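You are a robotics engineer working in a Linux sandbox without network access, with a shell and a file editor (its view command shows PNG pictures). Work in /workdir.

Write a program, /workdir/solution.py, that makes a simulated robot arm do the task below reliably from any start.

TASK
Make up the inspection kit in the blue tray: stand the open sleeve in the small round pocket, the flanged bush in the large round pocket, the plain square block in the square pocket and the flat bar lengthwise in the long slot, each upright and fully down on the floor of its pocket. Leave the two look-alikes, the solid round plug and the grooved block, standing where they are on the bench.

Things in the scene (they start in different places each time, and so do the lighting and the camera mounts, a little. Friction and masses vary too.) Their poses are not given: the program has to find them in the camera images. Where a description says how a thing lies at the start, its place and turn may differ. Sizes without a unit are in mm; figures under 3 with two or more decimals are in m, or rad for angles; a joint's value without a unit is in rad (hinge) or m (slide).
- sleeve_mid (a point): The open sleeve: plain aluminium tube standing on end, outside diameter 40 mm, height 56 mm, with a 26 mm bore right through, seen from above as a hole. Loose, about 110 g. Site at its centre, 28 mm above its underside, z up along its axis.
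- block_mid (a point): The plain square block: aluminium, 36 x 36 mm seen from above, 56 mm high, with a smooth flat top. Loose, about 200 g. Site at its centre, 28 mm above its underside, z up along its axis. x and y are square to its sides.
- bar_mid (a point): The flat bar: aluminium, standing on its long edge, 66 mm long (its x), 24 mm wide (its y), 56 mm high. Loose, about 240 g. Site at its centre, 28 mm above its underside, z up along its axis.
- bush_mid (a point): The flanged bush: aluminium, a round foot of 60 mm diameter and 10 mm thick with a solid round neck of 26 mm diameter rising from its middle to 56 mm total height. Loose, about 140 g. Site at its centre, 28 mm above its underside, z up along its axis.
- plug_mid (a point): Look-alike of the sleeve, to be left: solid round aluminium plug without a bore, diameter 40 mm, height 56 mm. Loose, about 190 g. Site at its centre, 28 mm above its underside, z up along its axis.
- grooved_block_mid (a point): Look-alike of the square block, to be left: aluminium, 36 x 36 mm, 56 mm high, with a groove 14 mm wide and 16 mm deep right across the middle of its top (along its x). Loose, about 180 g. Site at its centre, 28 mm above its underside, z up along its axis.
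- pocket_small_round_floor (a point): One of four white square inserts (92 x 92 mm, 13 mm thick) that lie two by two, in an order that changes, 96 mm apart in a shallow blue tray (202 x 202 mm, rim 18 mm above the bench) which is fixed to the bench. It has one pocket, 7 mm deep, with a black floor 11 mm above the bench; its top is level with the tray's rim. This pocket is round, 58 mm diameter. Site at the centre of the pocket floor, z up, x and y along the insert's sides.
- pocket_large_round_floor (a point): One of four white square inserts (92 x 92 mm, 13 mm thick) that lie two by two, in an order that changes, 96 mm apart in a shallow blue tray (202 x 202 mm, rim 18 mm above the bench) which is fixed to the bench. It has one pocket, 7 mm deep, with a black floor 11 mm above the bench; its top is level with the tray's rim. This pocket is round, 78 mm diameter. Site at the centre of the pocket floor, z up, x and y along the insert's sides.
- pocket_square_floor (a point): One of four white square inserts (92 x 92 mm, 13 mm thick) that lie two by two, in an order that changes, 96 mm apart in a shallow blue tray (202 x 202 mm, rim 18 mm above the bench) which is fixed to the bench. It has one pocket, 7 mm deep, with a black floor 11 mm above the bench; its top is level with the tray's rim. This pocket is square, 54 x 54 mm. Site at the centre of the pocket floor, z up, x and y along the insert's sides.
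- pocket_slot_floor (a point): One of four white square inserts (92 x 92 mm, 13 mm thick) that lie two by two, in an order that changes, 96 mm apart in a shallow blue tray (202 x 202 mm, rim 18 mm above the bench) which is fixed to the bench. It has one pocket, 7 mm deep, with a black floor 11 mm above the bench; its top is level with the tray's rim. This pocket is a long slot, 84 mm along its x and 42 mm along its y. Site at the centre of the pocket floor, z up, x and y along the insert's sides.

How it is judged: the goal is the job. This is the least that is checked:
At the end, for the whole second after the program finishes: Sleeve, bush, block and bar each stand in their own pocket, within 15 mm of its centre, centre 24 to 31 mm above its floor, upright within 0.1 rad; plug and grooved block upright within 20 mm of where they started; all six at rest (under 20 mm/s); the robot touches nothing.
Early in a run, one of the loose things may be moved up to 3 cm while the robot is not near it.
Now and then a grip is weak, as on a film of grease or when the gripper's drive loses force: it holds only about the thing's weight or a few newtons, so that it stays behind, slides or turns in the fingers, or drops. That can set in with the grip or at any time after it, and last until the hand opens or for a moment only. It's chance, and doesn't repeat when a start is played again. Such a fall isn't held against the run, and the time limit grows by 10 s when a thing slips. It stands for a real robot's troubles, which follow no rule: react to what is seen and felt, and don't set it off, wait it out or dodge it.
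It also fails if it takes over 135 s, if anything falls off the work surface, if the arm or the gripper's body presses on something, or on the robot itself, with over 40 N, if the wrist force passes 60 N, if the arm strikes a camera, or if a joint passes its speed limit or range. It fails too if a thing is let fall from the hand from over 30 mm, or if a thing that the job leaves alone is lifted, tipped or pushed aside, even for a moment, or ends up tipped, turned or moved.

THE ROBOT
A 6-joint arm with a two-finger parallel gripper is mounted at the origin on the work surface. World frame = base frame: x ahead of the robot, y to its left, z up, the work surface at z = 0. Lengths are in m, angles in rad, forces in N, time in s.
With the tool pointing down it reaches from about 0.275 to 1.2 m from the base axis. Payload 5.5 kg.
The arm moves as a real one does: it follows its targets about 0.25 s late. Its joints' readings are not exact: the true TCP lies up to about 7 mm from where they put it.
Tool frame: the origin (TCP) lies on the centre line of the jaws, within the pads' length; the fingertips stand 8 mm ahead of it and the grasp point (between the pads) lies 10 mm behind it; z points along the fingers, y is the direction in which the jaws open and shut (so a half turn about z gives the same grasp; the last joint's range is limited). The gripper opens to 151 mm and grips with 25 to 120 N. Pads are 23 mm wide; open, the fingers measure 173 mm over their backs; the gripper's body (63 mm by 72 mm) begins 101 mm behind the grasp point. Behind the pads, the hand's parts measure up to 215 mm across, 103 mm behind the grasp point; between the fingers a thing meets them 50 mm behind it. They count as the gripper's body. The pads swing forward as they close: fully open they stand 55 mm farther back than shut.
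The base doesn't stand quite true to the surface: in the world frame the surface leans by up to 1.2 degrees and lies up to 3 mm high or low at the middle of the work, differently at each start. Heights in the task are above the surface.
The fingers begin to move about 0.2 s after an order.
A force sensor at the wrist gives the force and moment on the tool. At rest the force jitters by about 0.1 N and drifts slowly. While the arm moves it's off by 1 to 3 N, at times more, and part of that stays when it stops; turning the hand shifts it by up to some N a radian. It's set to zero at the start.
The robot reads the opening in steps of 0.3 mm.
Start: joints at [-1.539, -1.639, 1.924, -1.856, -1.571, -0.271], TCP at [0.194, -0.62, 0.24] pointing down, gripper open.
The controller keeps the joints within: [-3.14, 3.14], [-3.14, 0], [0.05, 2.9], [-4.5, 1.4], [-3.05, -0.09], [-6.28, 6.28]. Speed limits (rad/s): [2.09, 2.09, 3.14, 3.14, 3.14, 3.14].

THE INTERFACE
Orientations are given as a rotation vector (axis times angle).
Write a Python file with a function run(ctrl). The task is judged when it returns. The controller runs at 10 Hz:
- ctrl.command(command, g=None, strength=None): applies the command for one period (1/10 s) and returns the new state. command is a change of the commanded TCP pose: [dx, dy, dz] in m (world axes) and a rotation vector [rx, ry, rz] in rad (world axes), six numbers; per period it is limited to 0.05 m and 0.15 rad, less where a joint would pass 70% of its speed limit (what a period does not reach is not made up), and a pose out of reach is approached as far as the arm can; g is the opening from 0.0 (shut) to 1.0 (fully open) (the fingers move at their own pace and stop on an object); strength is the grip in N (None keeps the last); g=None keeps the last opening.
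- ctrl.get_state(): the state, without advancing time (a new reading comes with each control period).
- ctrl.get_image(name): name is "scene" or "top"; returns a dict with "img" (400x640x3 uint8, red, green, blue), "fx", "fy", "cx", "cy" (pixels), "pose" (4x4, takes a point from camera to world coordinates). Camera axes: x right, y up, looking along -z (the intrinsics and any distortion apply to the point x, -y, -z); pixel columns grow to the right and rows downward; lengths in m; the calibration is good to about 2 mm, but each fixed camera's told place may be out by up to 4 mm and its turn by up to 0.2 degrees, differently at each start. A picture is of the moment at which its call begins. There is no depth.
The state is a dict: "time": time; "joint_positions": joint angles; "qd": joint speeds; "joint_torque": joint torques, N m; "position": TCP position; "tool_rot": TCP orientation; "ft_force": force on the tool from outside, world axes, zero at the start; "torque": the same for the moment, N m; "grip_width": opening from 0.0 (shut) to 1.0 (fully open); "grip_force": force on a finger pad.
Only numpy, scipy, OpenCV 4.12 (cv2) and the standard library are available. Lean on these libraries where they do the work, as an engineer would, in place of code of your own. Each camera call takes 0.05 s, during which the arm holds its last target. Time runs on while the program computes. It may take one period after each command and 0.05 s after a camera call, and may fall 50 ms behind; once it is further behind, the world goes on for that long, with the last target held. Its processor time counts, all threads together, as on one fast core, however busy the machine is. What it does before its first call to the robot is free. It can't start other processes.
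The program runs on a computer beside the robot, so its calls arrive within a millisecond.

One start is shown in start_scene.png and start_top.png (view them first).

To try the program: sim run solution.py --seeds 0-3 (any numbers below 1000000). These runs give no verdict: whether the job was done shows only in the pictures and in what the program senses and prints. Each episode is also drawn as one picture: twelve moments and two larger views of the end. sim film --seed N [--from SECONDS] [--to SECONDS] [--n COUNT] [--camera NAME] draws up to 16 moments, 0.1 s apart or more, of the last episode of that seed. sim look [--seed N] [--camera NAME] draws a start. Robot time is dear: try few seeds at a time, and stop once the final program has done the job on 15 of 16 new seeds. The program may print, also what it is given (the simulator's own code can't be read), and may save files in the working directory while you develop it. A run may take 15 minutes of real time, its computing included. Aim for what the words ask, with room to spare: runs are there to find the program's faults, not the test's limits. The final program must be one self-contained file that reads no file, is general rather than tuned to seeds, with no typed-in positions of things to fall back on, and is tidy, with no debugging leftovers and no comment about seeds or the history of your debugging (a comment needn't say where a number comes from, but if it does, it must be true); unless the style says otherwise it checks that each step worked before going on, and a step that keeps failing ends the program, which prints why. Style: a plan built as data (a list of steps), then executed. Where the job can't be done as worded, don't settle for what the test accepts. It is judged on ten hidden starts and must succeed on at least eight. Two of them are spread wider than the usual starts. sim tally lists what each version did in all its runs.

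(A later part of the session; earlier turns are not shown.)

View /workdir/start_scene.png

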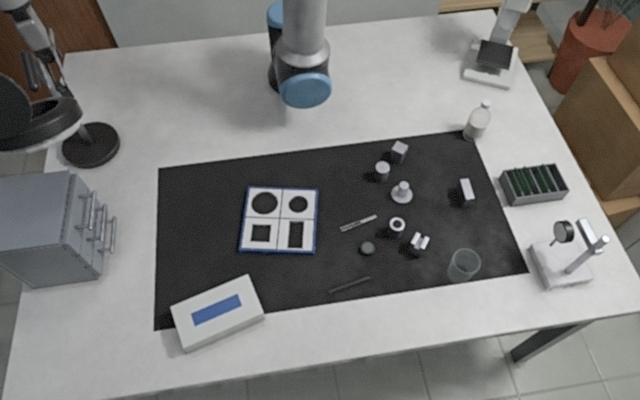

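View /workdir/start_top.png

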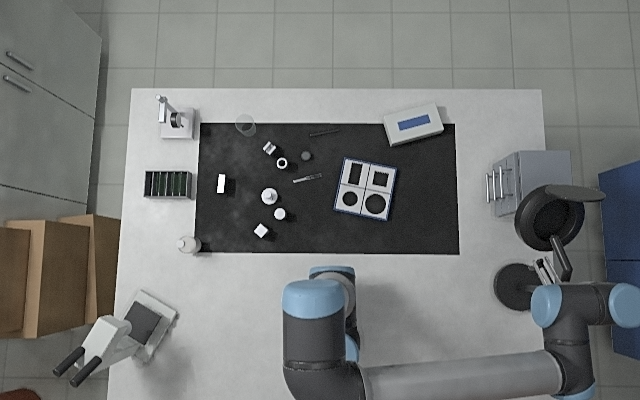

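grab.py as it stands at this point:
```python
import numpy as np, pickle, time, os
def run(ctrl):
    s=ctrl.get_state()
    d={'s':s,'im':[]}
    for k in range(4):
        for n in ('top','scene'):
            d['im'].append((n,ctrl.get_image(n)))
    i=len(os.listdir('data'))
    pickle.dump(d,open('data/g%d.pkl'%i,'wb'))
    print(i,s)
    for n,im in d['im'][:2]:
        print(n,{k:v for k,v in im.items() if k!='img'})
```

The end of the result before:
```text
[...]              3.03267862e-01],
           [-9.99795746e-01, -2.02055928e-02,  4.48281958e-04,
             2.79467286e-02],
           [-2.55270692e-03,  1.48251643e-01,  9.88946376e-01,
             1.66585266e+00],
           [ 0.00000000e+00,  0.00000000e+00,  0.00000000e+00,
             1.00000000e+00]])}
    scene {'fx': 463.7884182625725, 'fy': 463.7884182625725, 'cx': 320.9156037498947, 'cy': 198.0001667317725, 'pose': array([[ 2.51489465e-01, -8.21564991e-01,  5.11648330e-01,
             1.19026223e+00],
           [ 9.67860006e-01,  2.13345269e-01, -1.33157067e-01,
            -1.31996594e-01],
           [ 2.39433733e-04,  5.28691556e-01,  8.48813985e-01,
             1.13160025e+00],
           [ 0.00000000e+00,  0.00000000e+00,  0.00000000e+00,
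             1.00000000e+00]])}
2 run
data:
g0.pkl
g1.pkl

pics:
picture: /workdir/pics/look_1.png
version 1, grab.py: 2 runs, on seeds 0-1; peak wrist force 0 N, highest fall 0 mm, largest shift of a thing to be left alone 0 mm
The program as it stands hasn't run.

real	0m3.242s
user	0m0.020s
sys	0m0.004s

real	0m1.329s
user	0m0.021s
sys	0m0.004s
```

```bash
cd /workdir; for s in 3 4 5 6 7 8 9 10 11 12 13 14; do sim look --seed $s --camera top; done; for s in 3 4 5; do sim look --seed $s --camera scene; done; python3 -c "
import cv2,glob
for f in sorted(glob.glob('pics/*')): print(f,cv2.imread(f).shape)"
```

View /workdir/pics/look_1.png

```text
picture: /workdir/pics/look_2.png
picture: /workdir/pics/look_3.png
picture: /workdir/pics/look_4.png
picture: /workdir/pics/look_5.png
picture: /workdir/pics/look_6.png
picture: /workdir/pics/look_7.png
picture: /workdir/pics/look_8.png
picture: /workdir/pics/look_9.png
picture: /workdir/pics/look_10.png
picture: /workdir/pics/look_11.png
picture: /workdir/pics/look_12.png
picture: /workdir/pics/look_13.png
picture: /workdir/pics/look_14.png
picture: /workdir/pics/look_15.png
picture: /workdir/pics/look_16.png
pics/look_1.png (400, 640, 3)
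pics/look_10.png (400, 640, 3)
pics/look_11.png (400, 640, 3)
pics/look_12.png (400, 640, 3)
pics/look_13.png (400, 640, 3)
pics/look_14.png (400, 640, 3)
pics/look_15.png (400, 640, 3)
pics/look_16.png (400, 640, 3)
pics/look_2.png (400, 640, 3)
pics/look_3.png (400, 640, 3)
pics/look_4.png (400, 640, 3)
pics/look_5.png (400, 640, 3)
pics/look_6.png (400, 640, 3)
pics/look_7.png (400, 640, 3)
pics/look_8.png (400, 640, 3)
pics/look_9.png (400, 640, 3)
```

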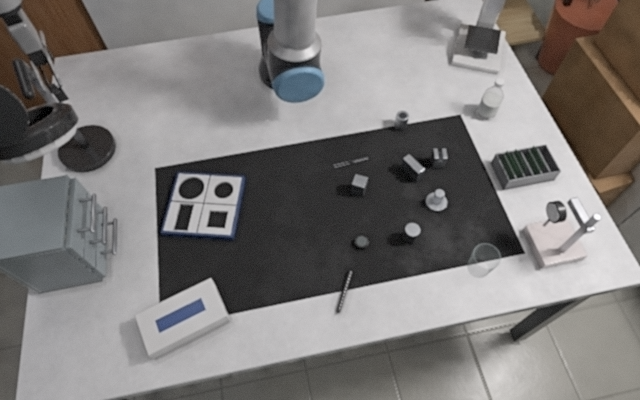

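```bash
cd /workdir; python3 -c "
import cv2,numpy as np
ims=[cv2.resize(cv2.imread('pics/look_%d.png'%i)[80:300,150:490],None,fx=2,fy=2,interpolation=cv2.INTER_CUBIC) for i in range(2,14)]
cv2.imwrite('m1.png',np.vstack([np.hstack(ims[i:i+3]) for i in range(0,12,3)]))
ims=[cv2.resize(cv2.imread('pics/look_%d.png'%i)[90:330,130:560],None,fx=2,fy=2,interpolation=cv2.INTER_CUBIC) for i in (1,14,15,16)]
cv2.imwrite('m2.png',np.vstack([np.hstack(ims[i:i+2]) for i in range(0,4,2)]))
"
```

View /workdir/m1.png

View /workdir/m2.png

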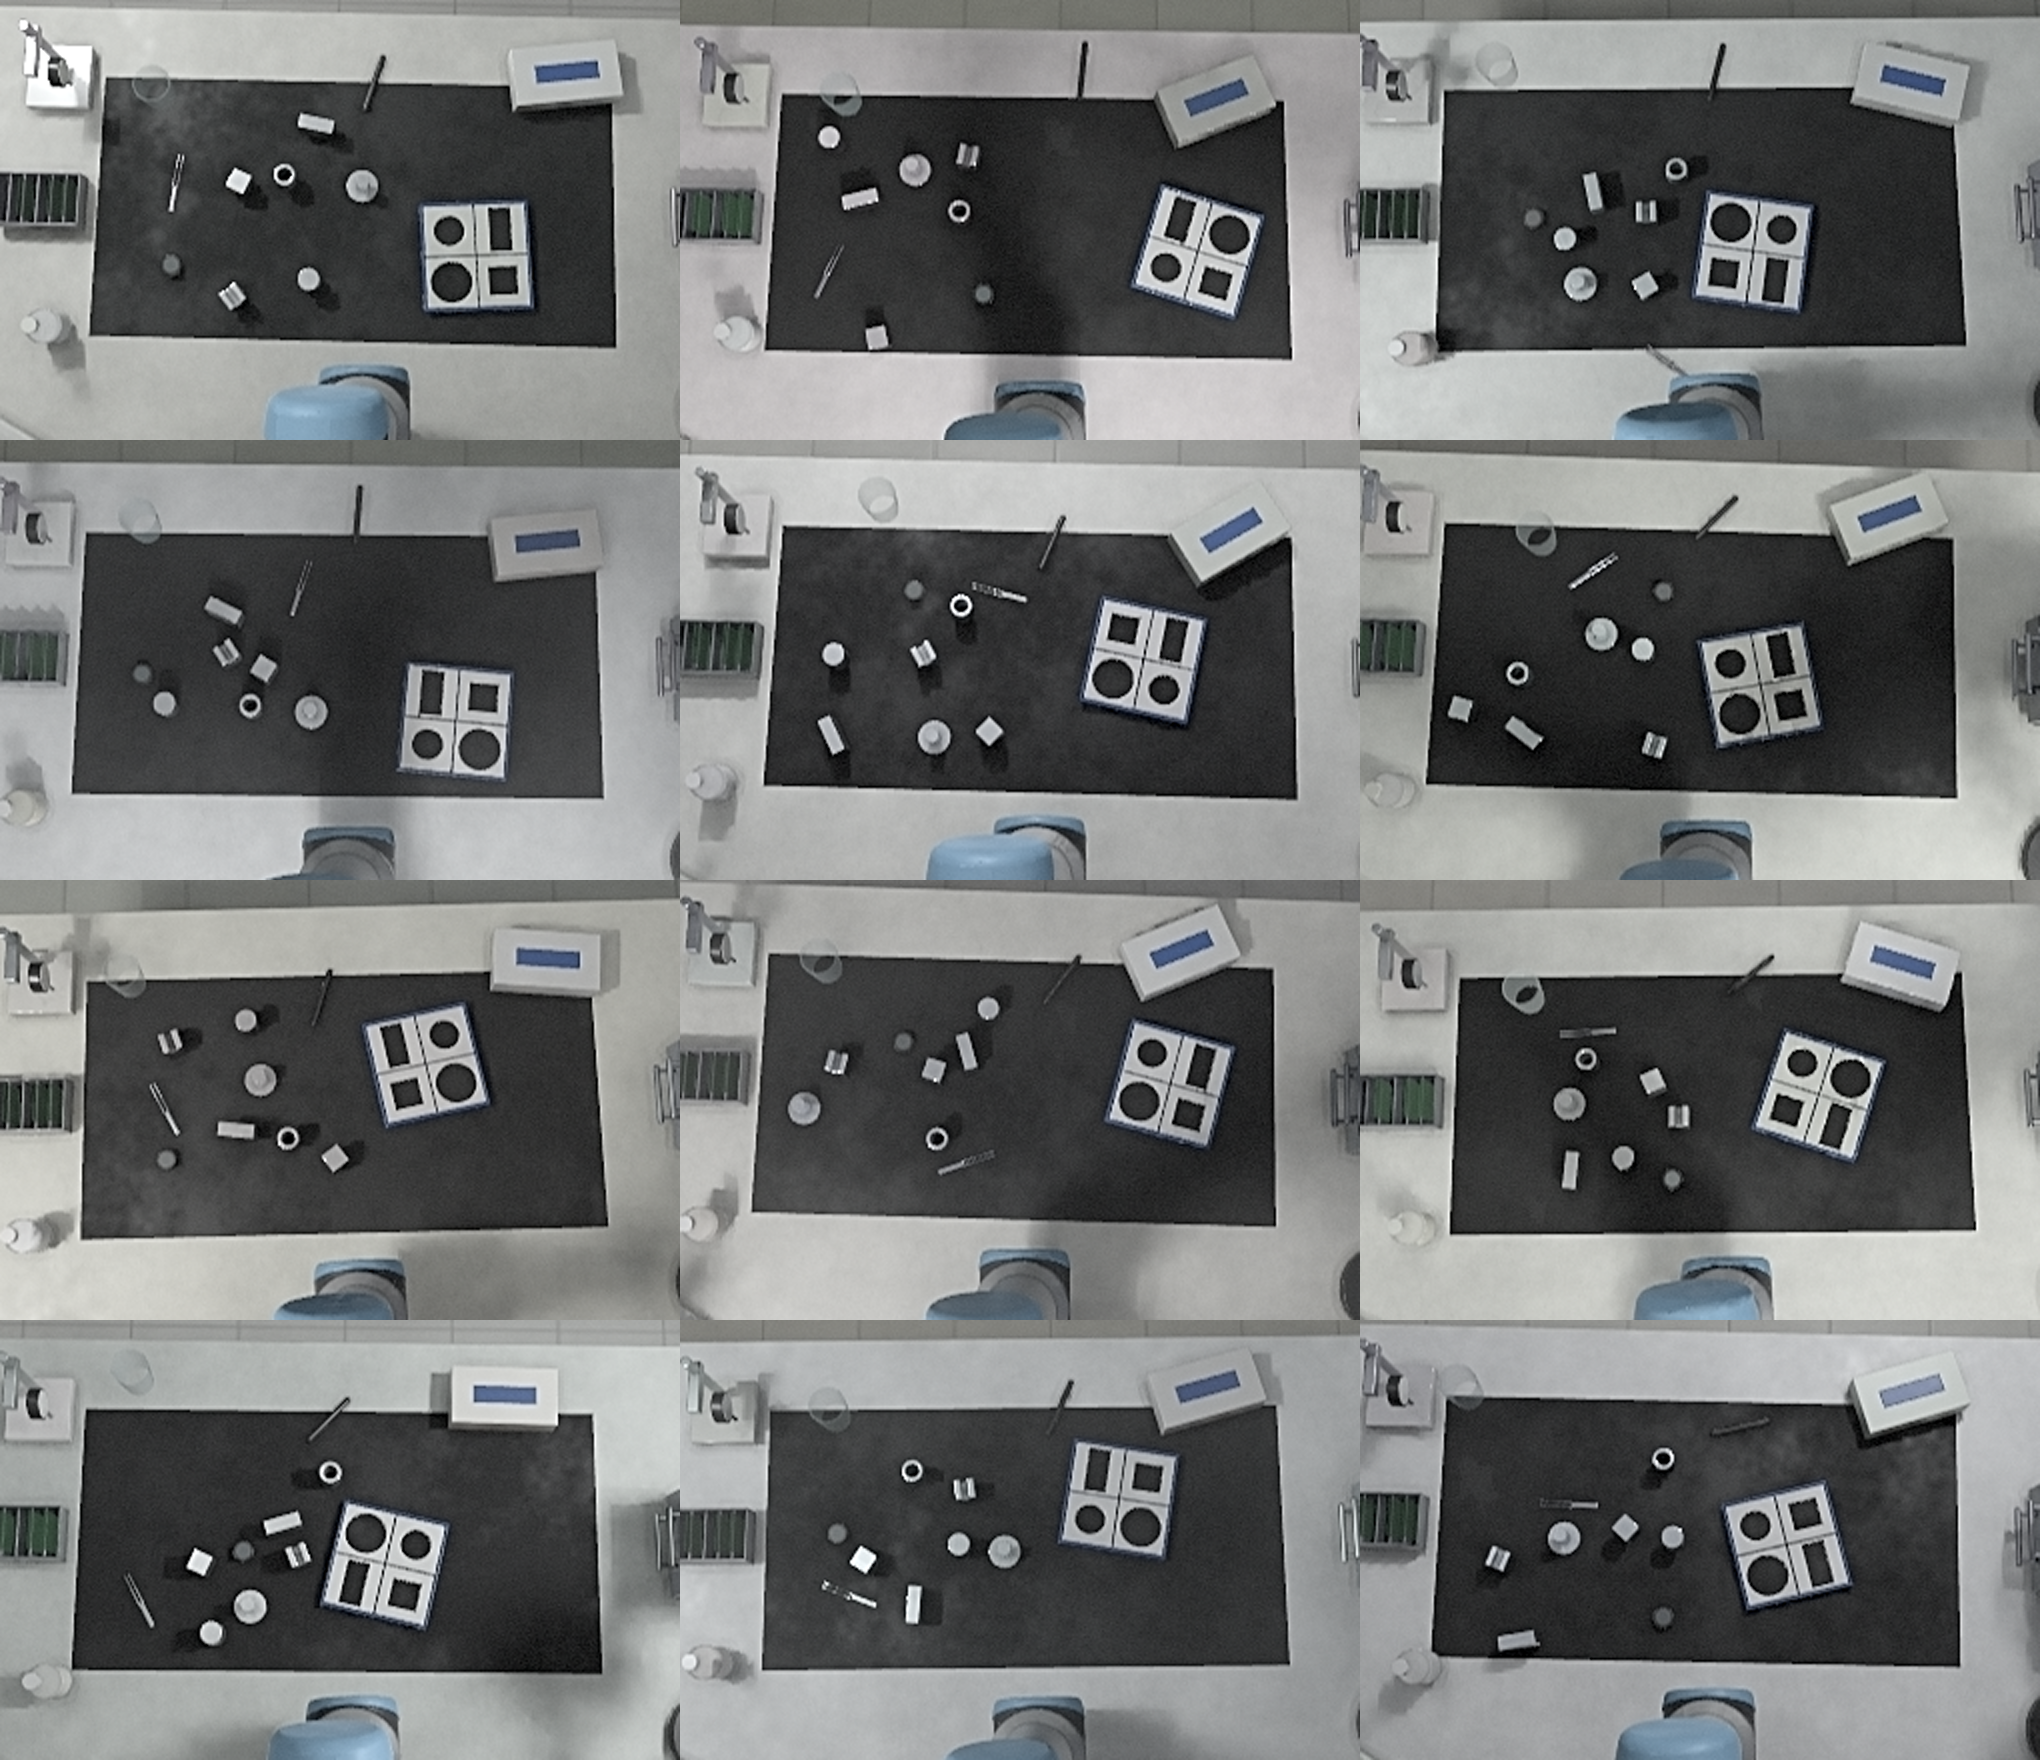

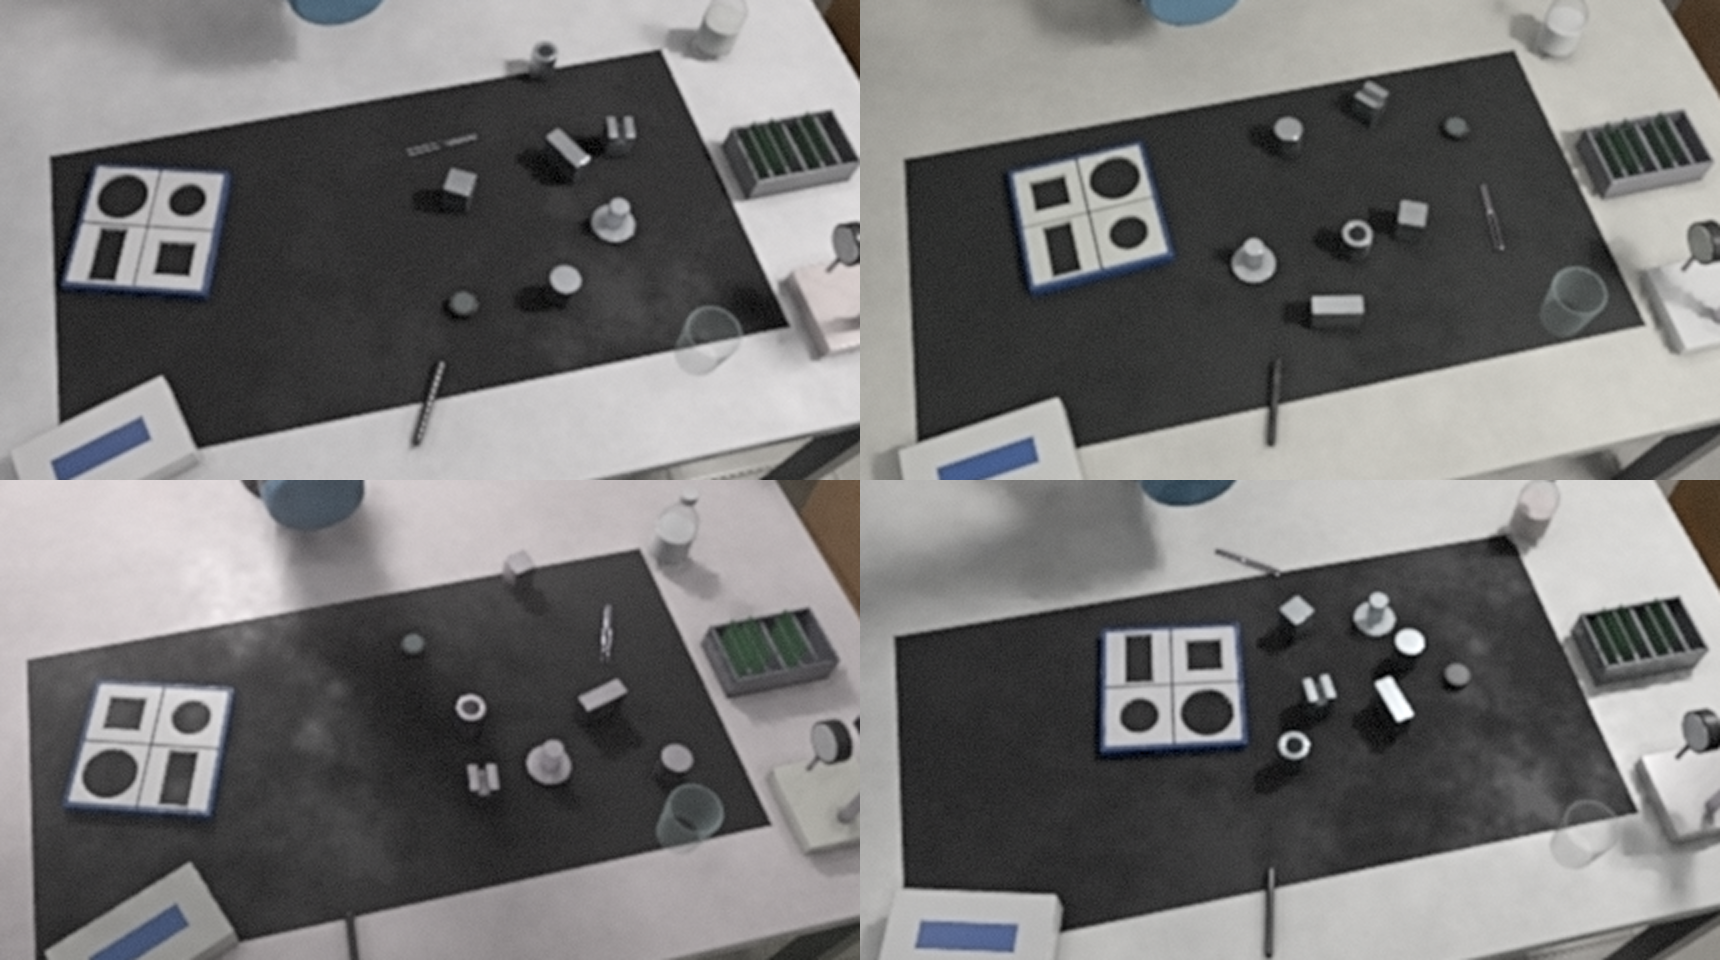

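```bash
cd /workdir; mkdir -p looks; for s in $(seq 15 62); do f=$(sim look --seed $s --camera top | sed 's/picture: //'); mv $f looks/t$s.png; done; python3 -c "
import cv2,numpy as np
for k,(a,b) in enumerate(((15,39),(39,63))):
  ims=[]
  for i in range(a,b):
    im=cv2.resize(cv2.imread('looks/t%d.png'%i)[90:290,160:490],None,fx=1.5,fy=1.5,interpolation=cv2.INTER_CUBIC); cv2.putText(im,str(i),(5,20),0,.7,(0,0,255),2); ims.append(im)
  cv2.imwrite('m%d.png'%(k+1),np.vstack([np.hstack(ims[i:i+4]) for i in range(0,24,4)]))
import pickle
d=pickle.load(open('data/g1.pkl','rb'))
T=[i['img'].astype(float) for n,i in d['im'] if n=='top'];S=[i['img'].astype(float) for n,i in d['im'] if n=='scene']
print(np.std(T,0).mean(),np.std(S,0).mean(),[np.abs(T[0]-t).mean() for t in T])
a=np.mean(T,0)[125:250,205:405];b=np.mean(S,0)[135:260,290:490]
cv2.imwrite('z.png',cv2.resize(np.vstack([a,b])[...,::-1].astype('uint8'),None,fx=6,fy=6,interpolation=cv2.INTER_NEAREST))
"
```

View /workdir/m1.png

View /workdir/m2.png

View /workdir/z.png

```text
1.4472106213859954 1.474417991985219 [np.float64(0.0), np.float64(2.018078125), np.float64(2.0210833333333333), np.float64(2.02112109375)]
```

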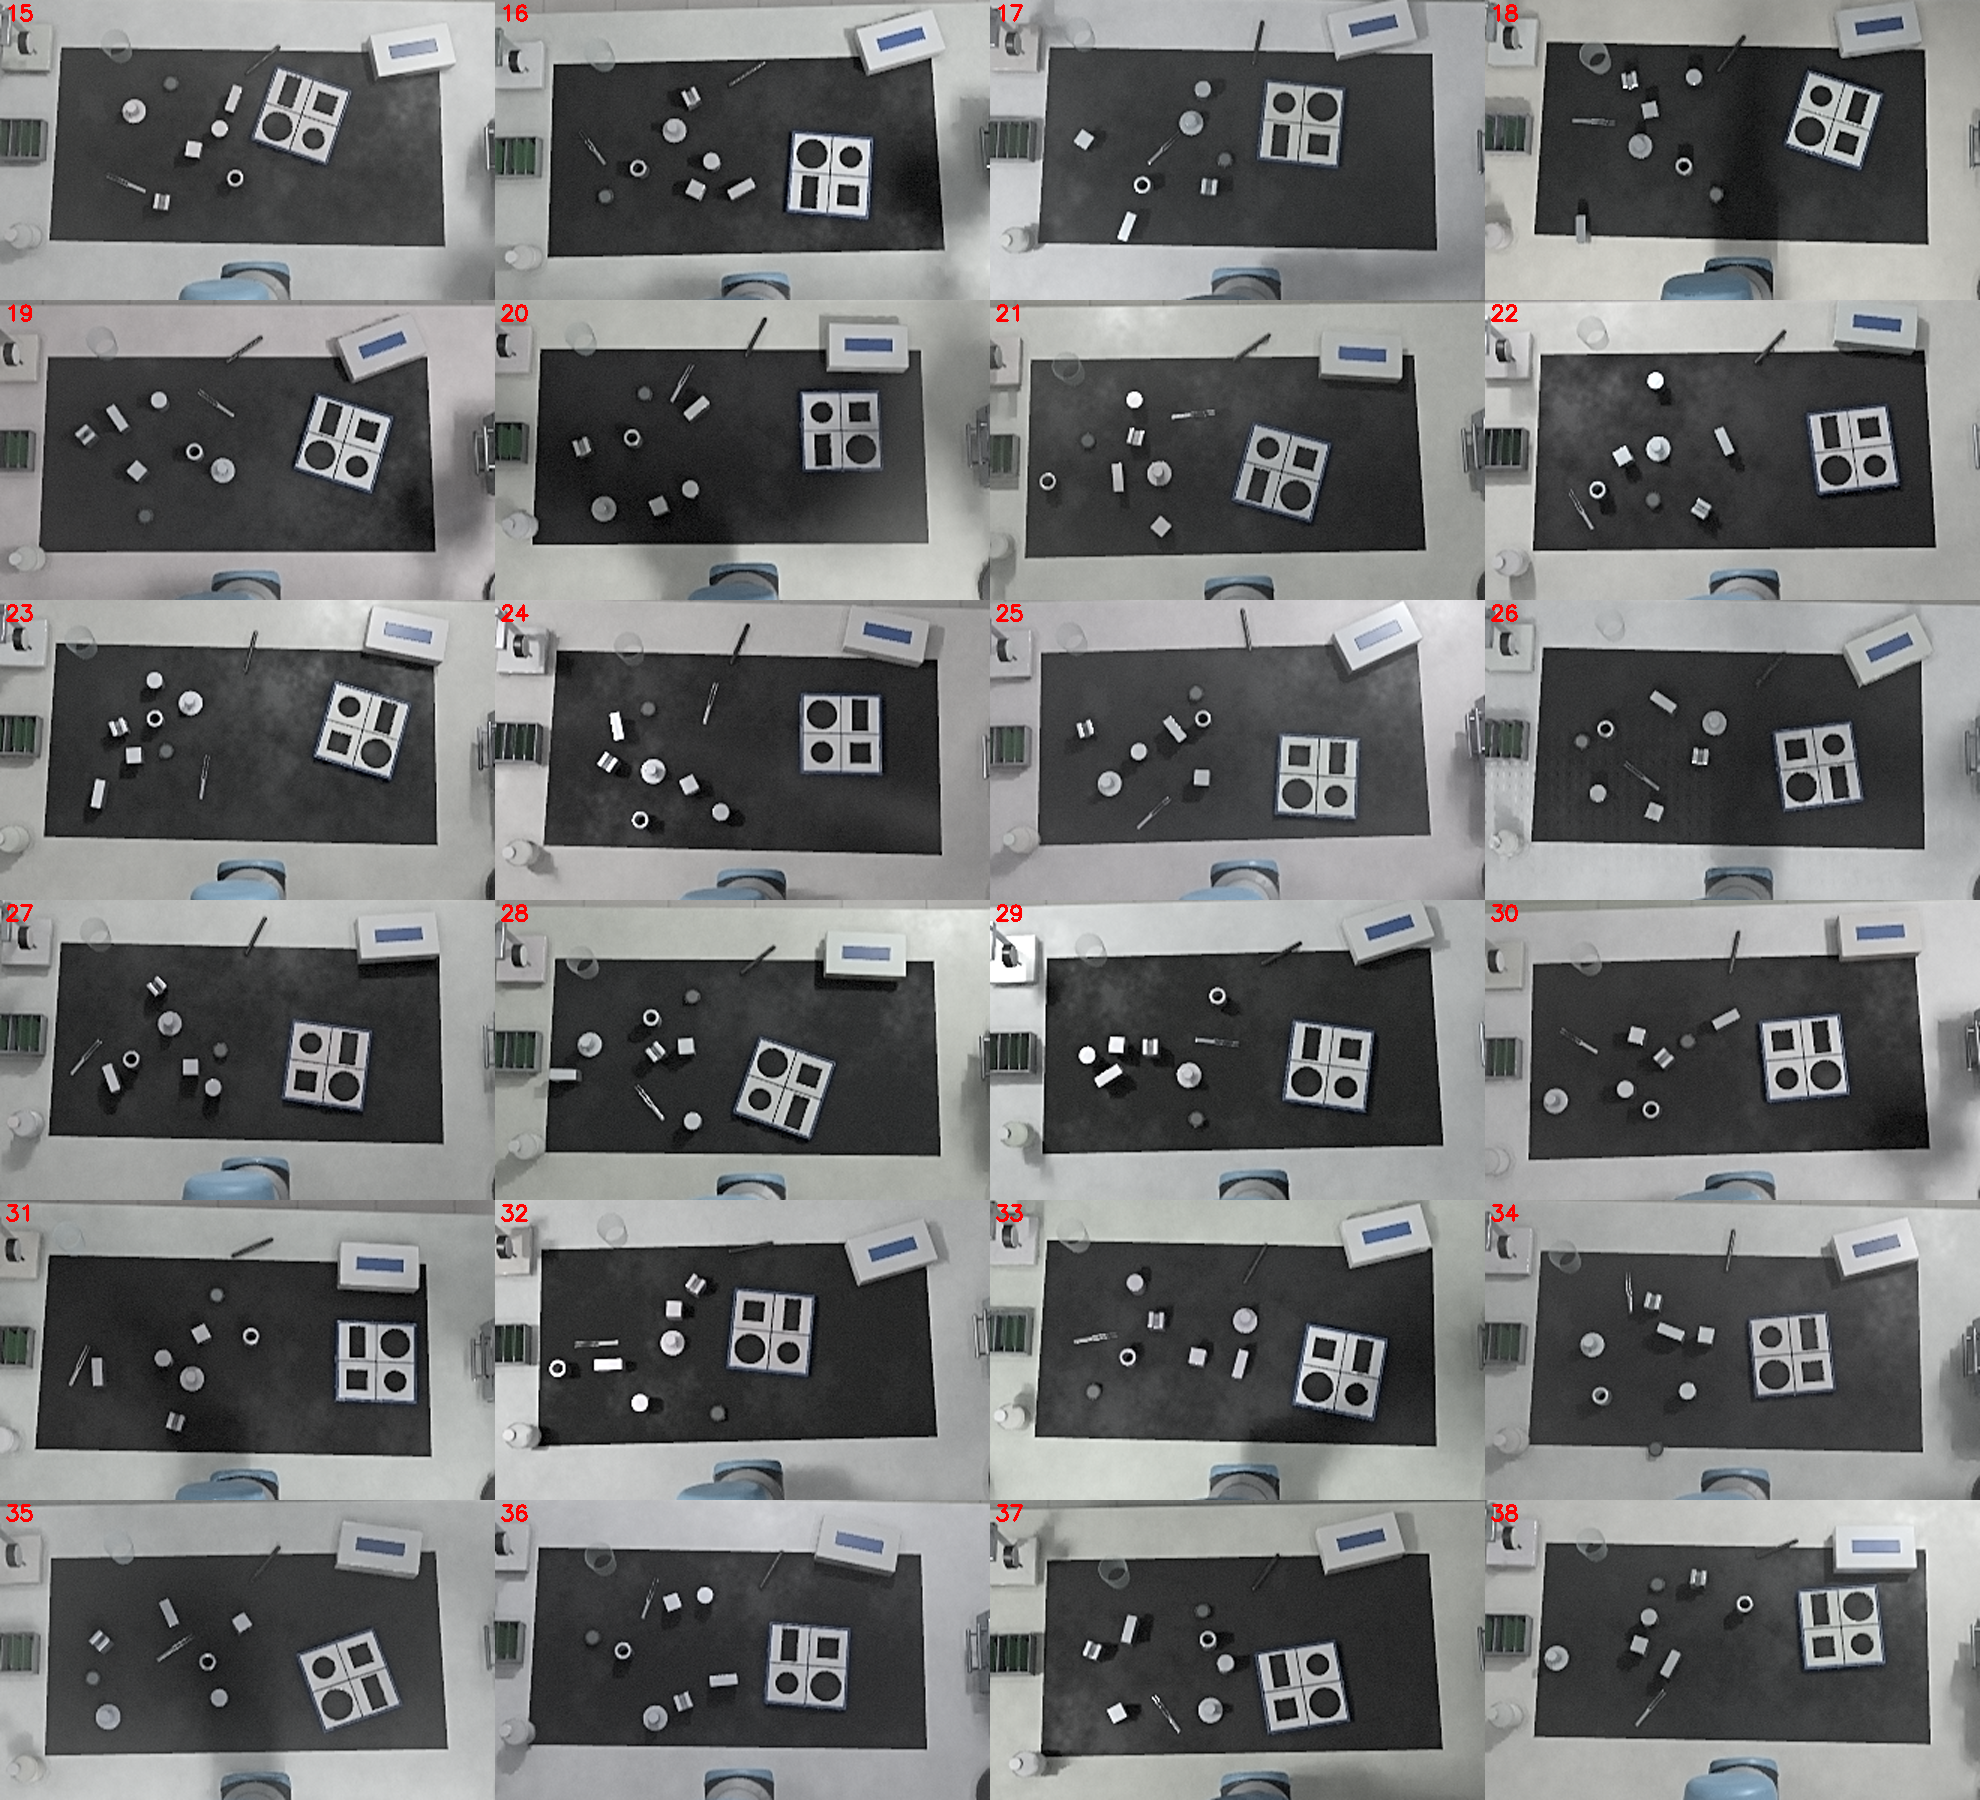

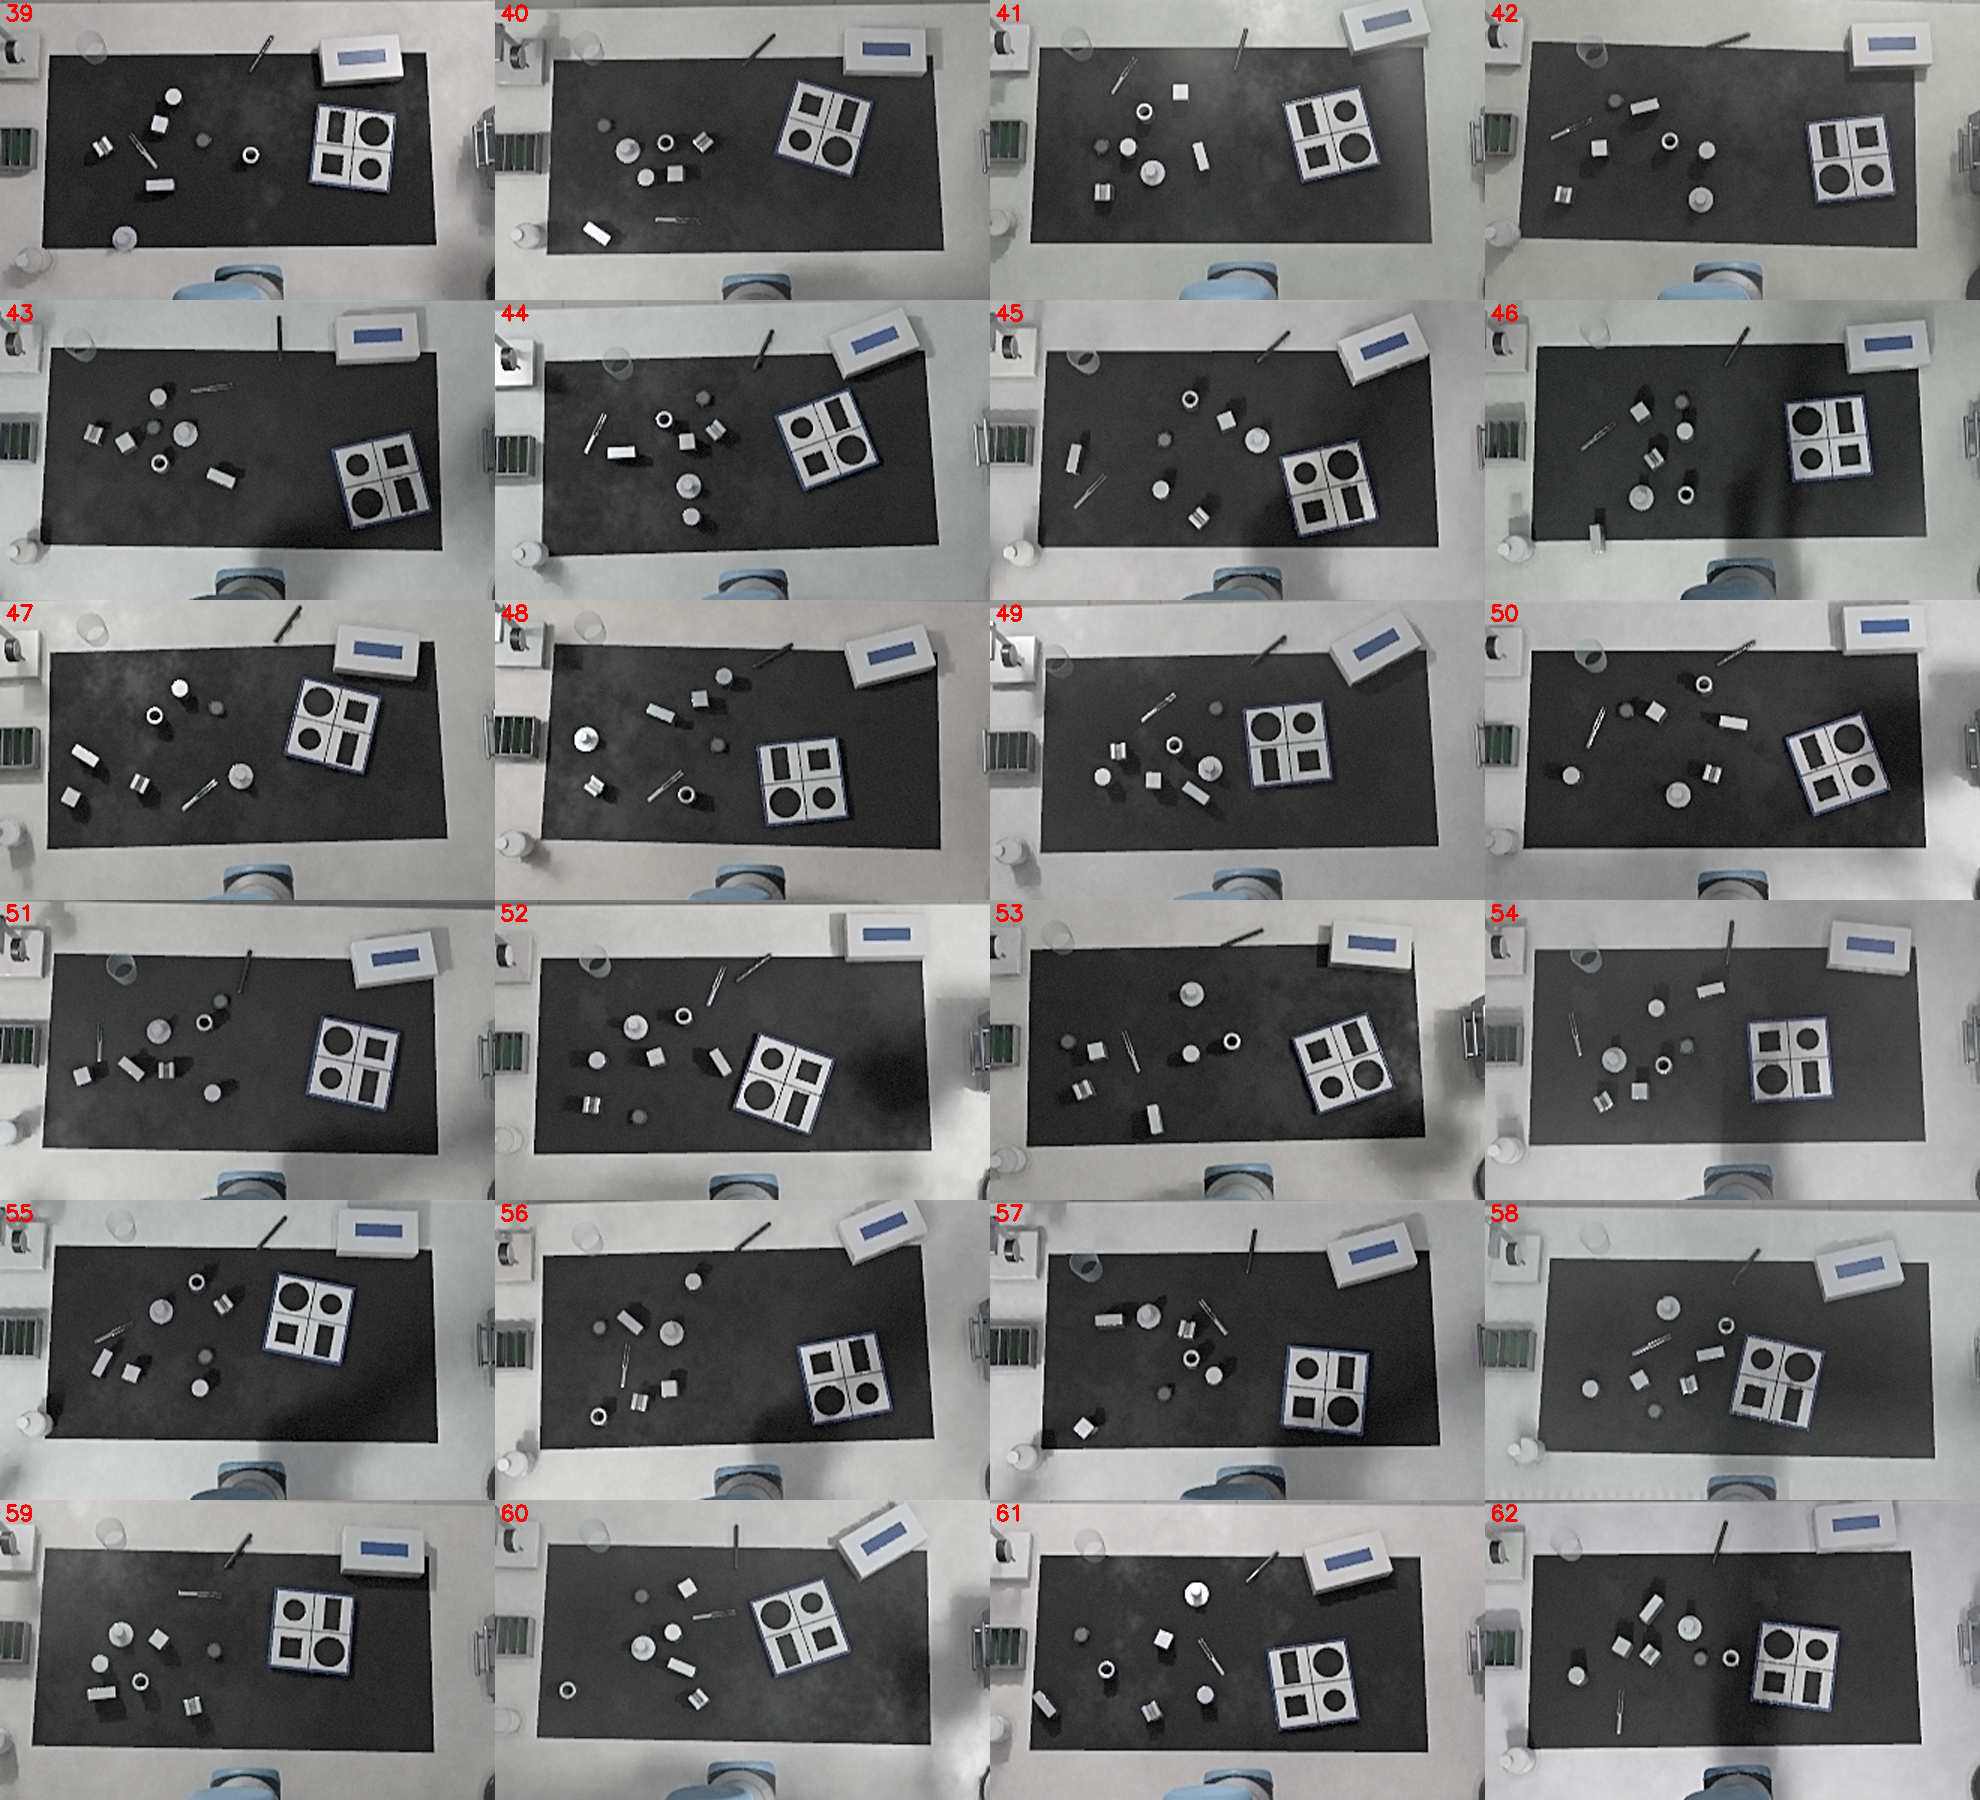

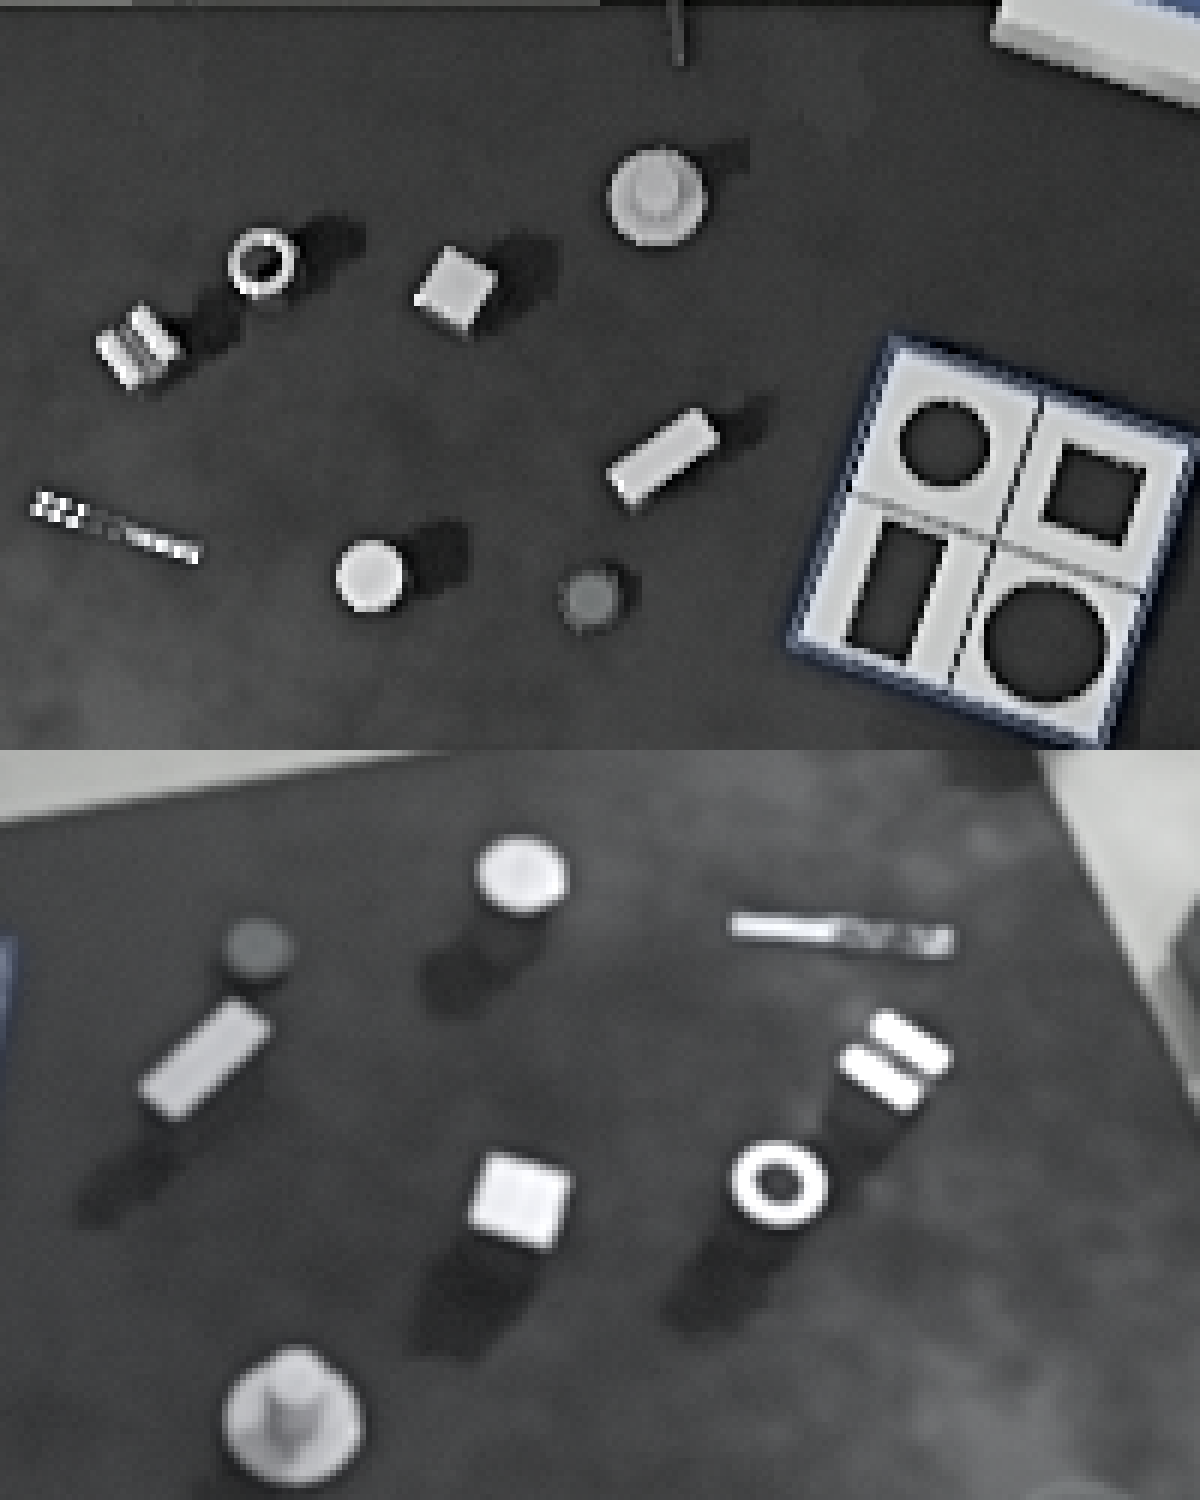

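```bash
cd /workdir; mv data/g1.pkl data/s0.pkl; mv data/g0.pkl data/s1.pkl; cat > grab.py <<'E'
import numpy as np, pickle
def run(ctrl):
    d={'im':[(n,ctrl.get_image(n)) for k in range(2) for n in ('top','scene')]}
    pickle.dump(d,open('data/last.pkl','wb'))
E
for s in 2 4 6 14 18 20 28 29 34 35 39 46 48 58 61 62; do sim run grab.py --seeds $s >/dev/null; mv data/last.pkl data/s$s.pkl; done; ls data pics
cat > rect.py <<'E'
import numpy as np,cv2,pickle
def rect(im,z,x0=.25,x1=.85,y0=-.55,y1=.6,r=.002):
    R=im['pose'][:3,:3];t=im['pose'][:3,3]
    K=np.array([[im['fx'],0,im['cx']],[0,im['fy'],im['cy']],[0,0,1]])@np.diag([1,-1,-1])@R.T
    H=K@np.array([[0,-r,x1-t[0]],[-r,0,y1-t[1]],[0,0,z-t[2]]])
    return cv2.warpPerspective(im['img'],H,(int((y1-y0)/r),int((x1-x0)/r)),flags=cv2.WARP_INVERSE_MAP|cv2.INTER_CUBIC)
rows=[]
for s in (2,18,39,46,28,61):
    d=pickle.load(open(f'data/s{s}.pkl','rb'))
    rows.append(np.hstack([rect(im,.056,r=.0013,x1=.7,y0=-.1) for n,im in d['im'][:2]]))
cv2.imwrite('z.png',np.vstack([np.hstack(rows[i:i+2]) for i in (0,2,4)])[...,::-1])
E
python3 rect.py
```

View /workdir/z.png

```text
data:
s0.pkl
s1.pkl
s14.pkl
s18.pkl
s2.pkl
s20.pkl
s28.pkl
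s29.pkl
s34.pkl
s35.pkl
s39.pkl
s4.pkl
s46.pkl
s48.pkl
s58.pkl
s6.pkl
s61.pkl
s62.pkl

pics:
look_1.png
look_10.png
look_11.png
look_12.png
look_13.png
look_14.png
look_15.png
look_16.png
look_2.png
look_3.png
look_4.png
look_5.png
look_6.png
look_7.png
look_8.png
look_9.png
```

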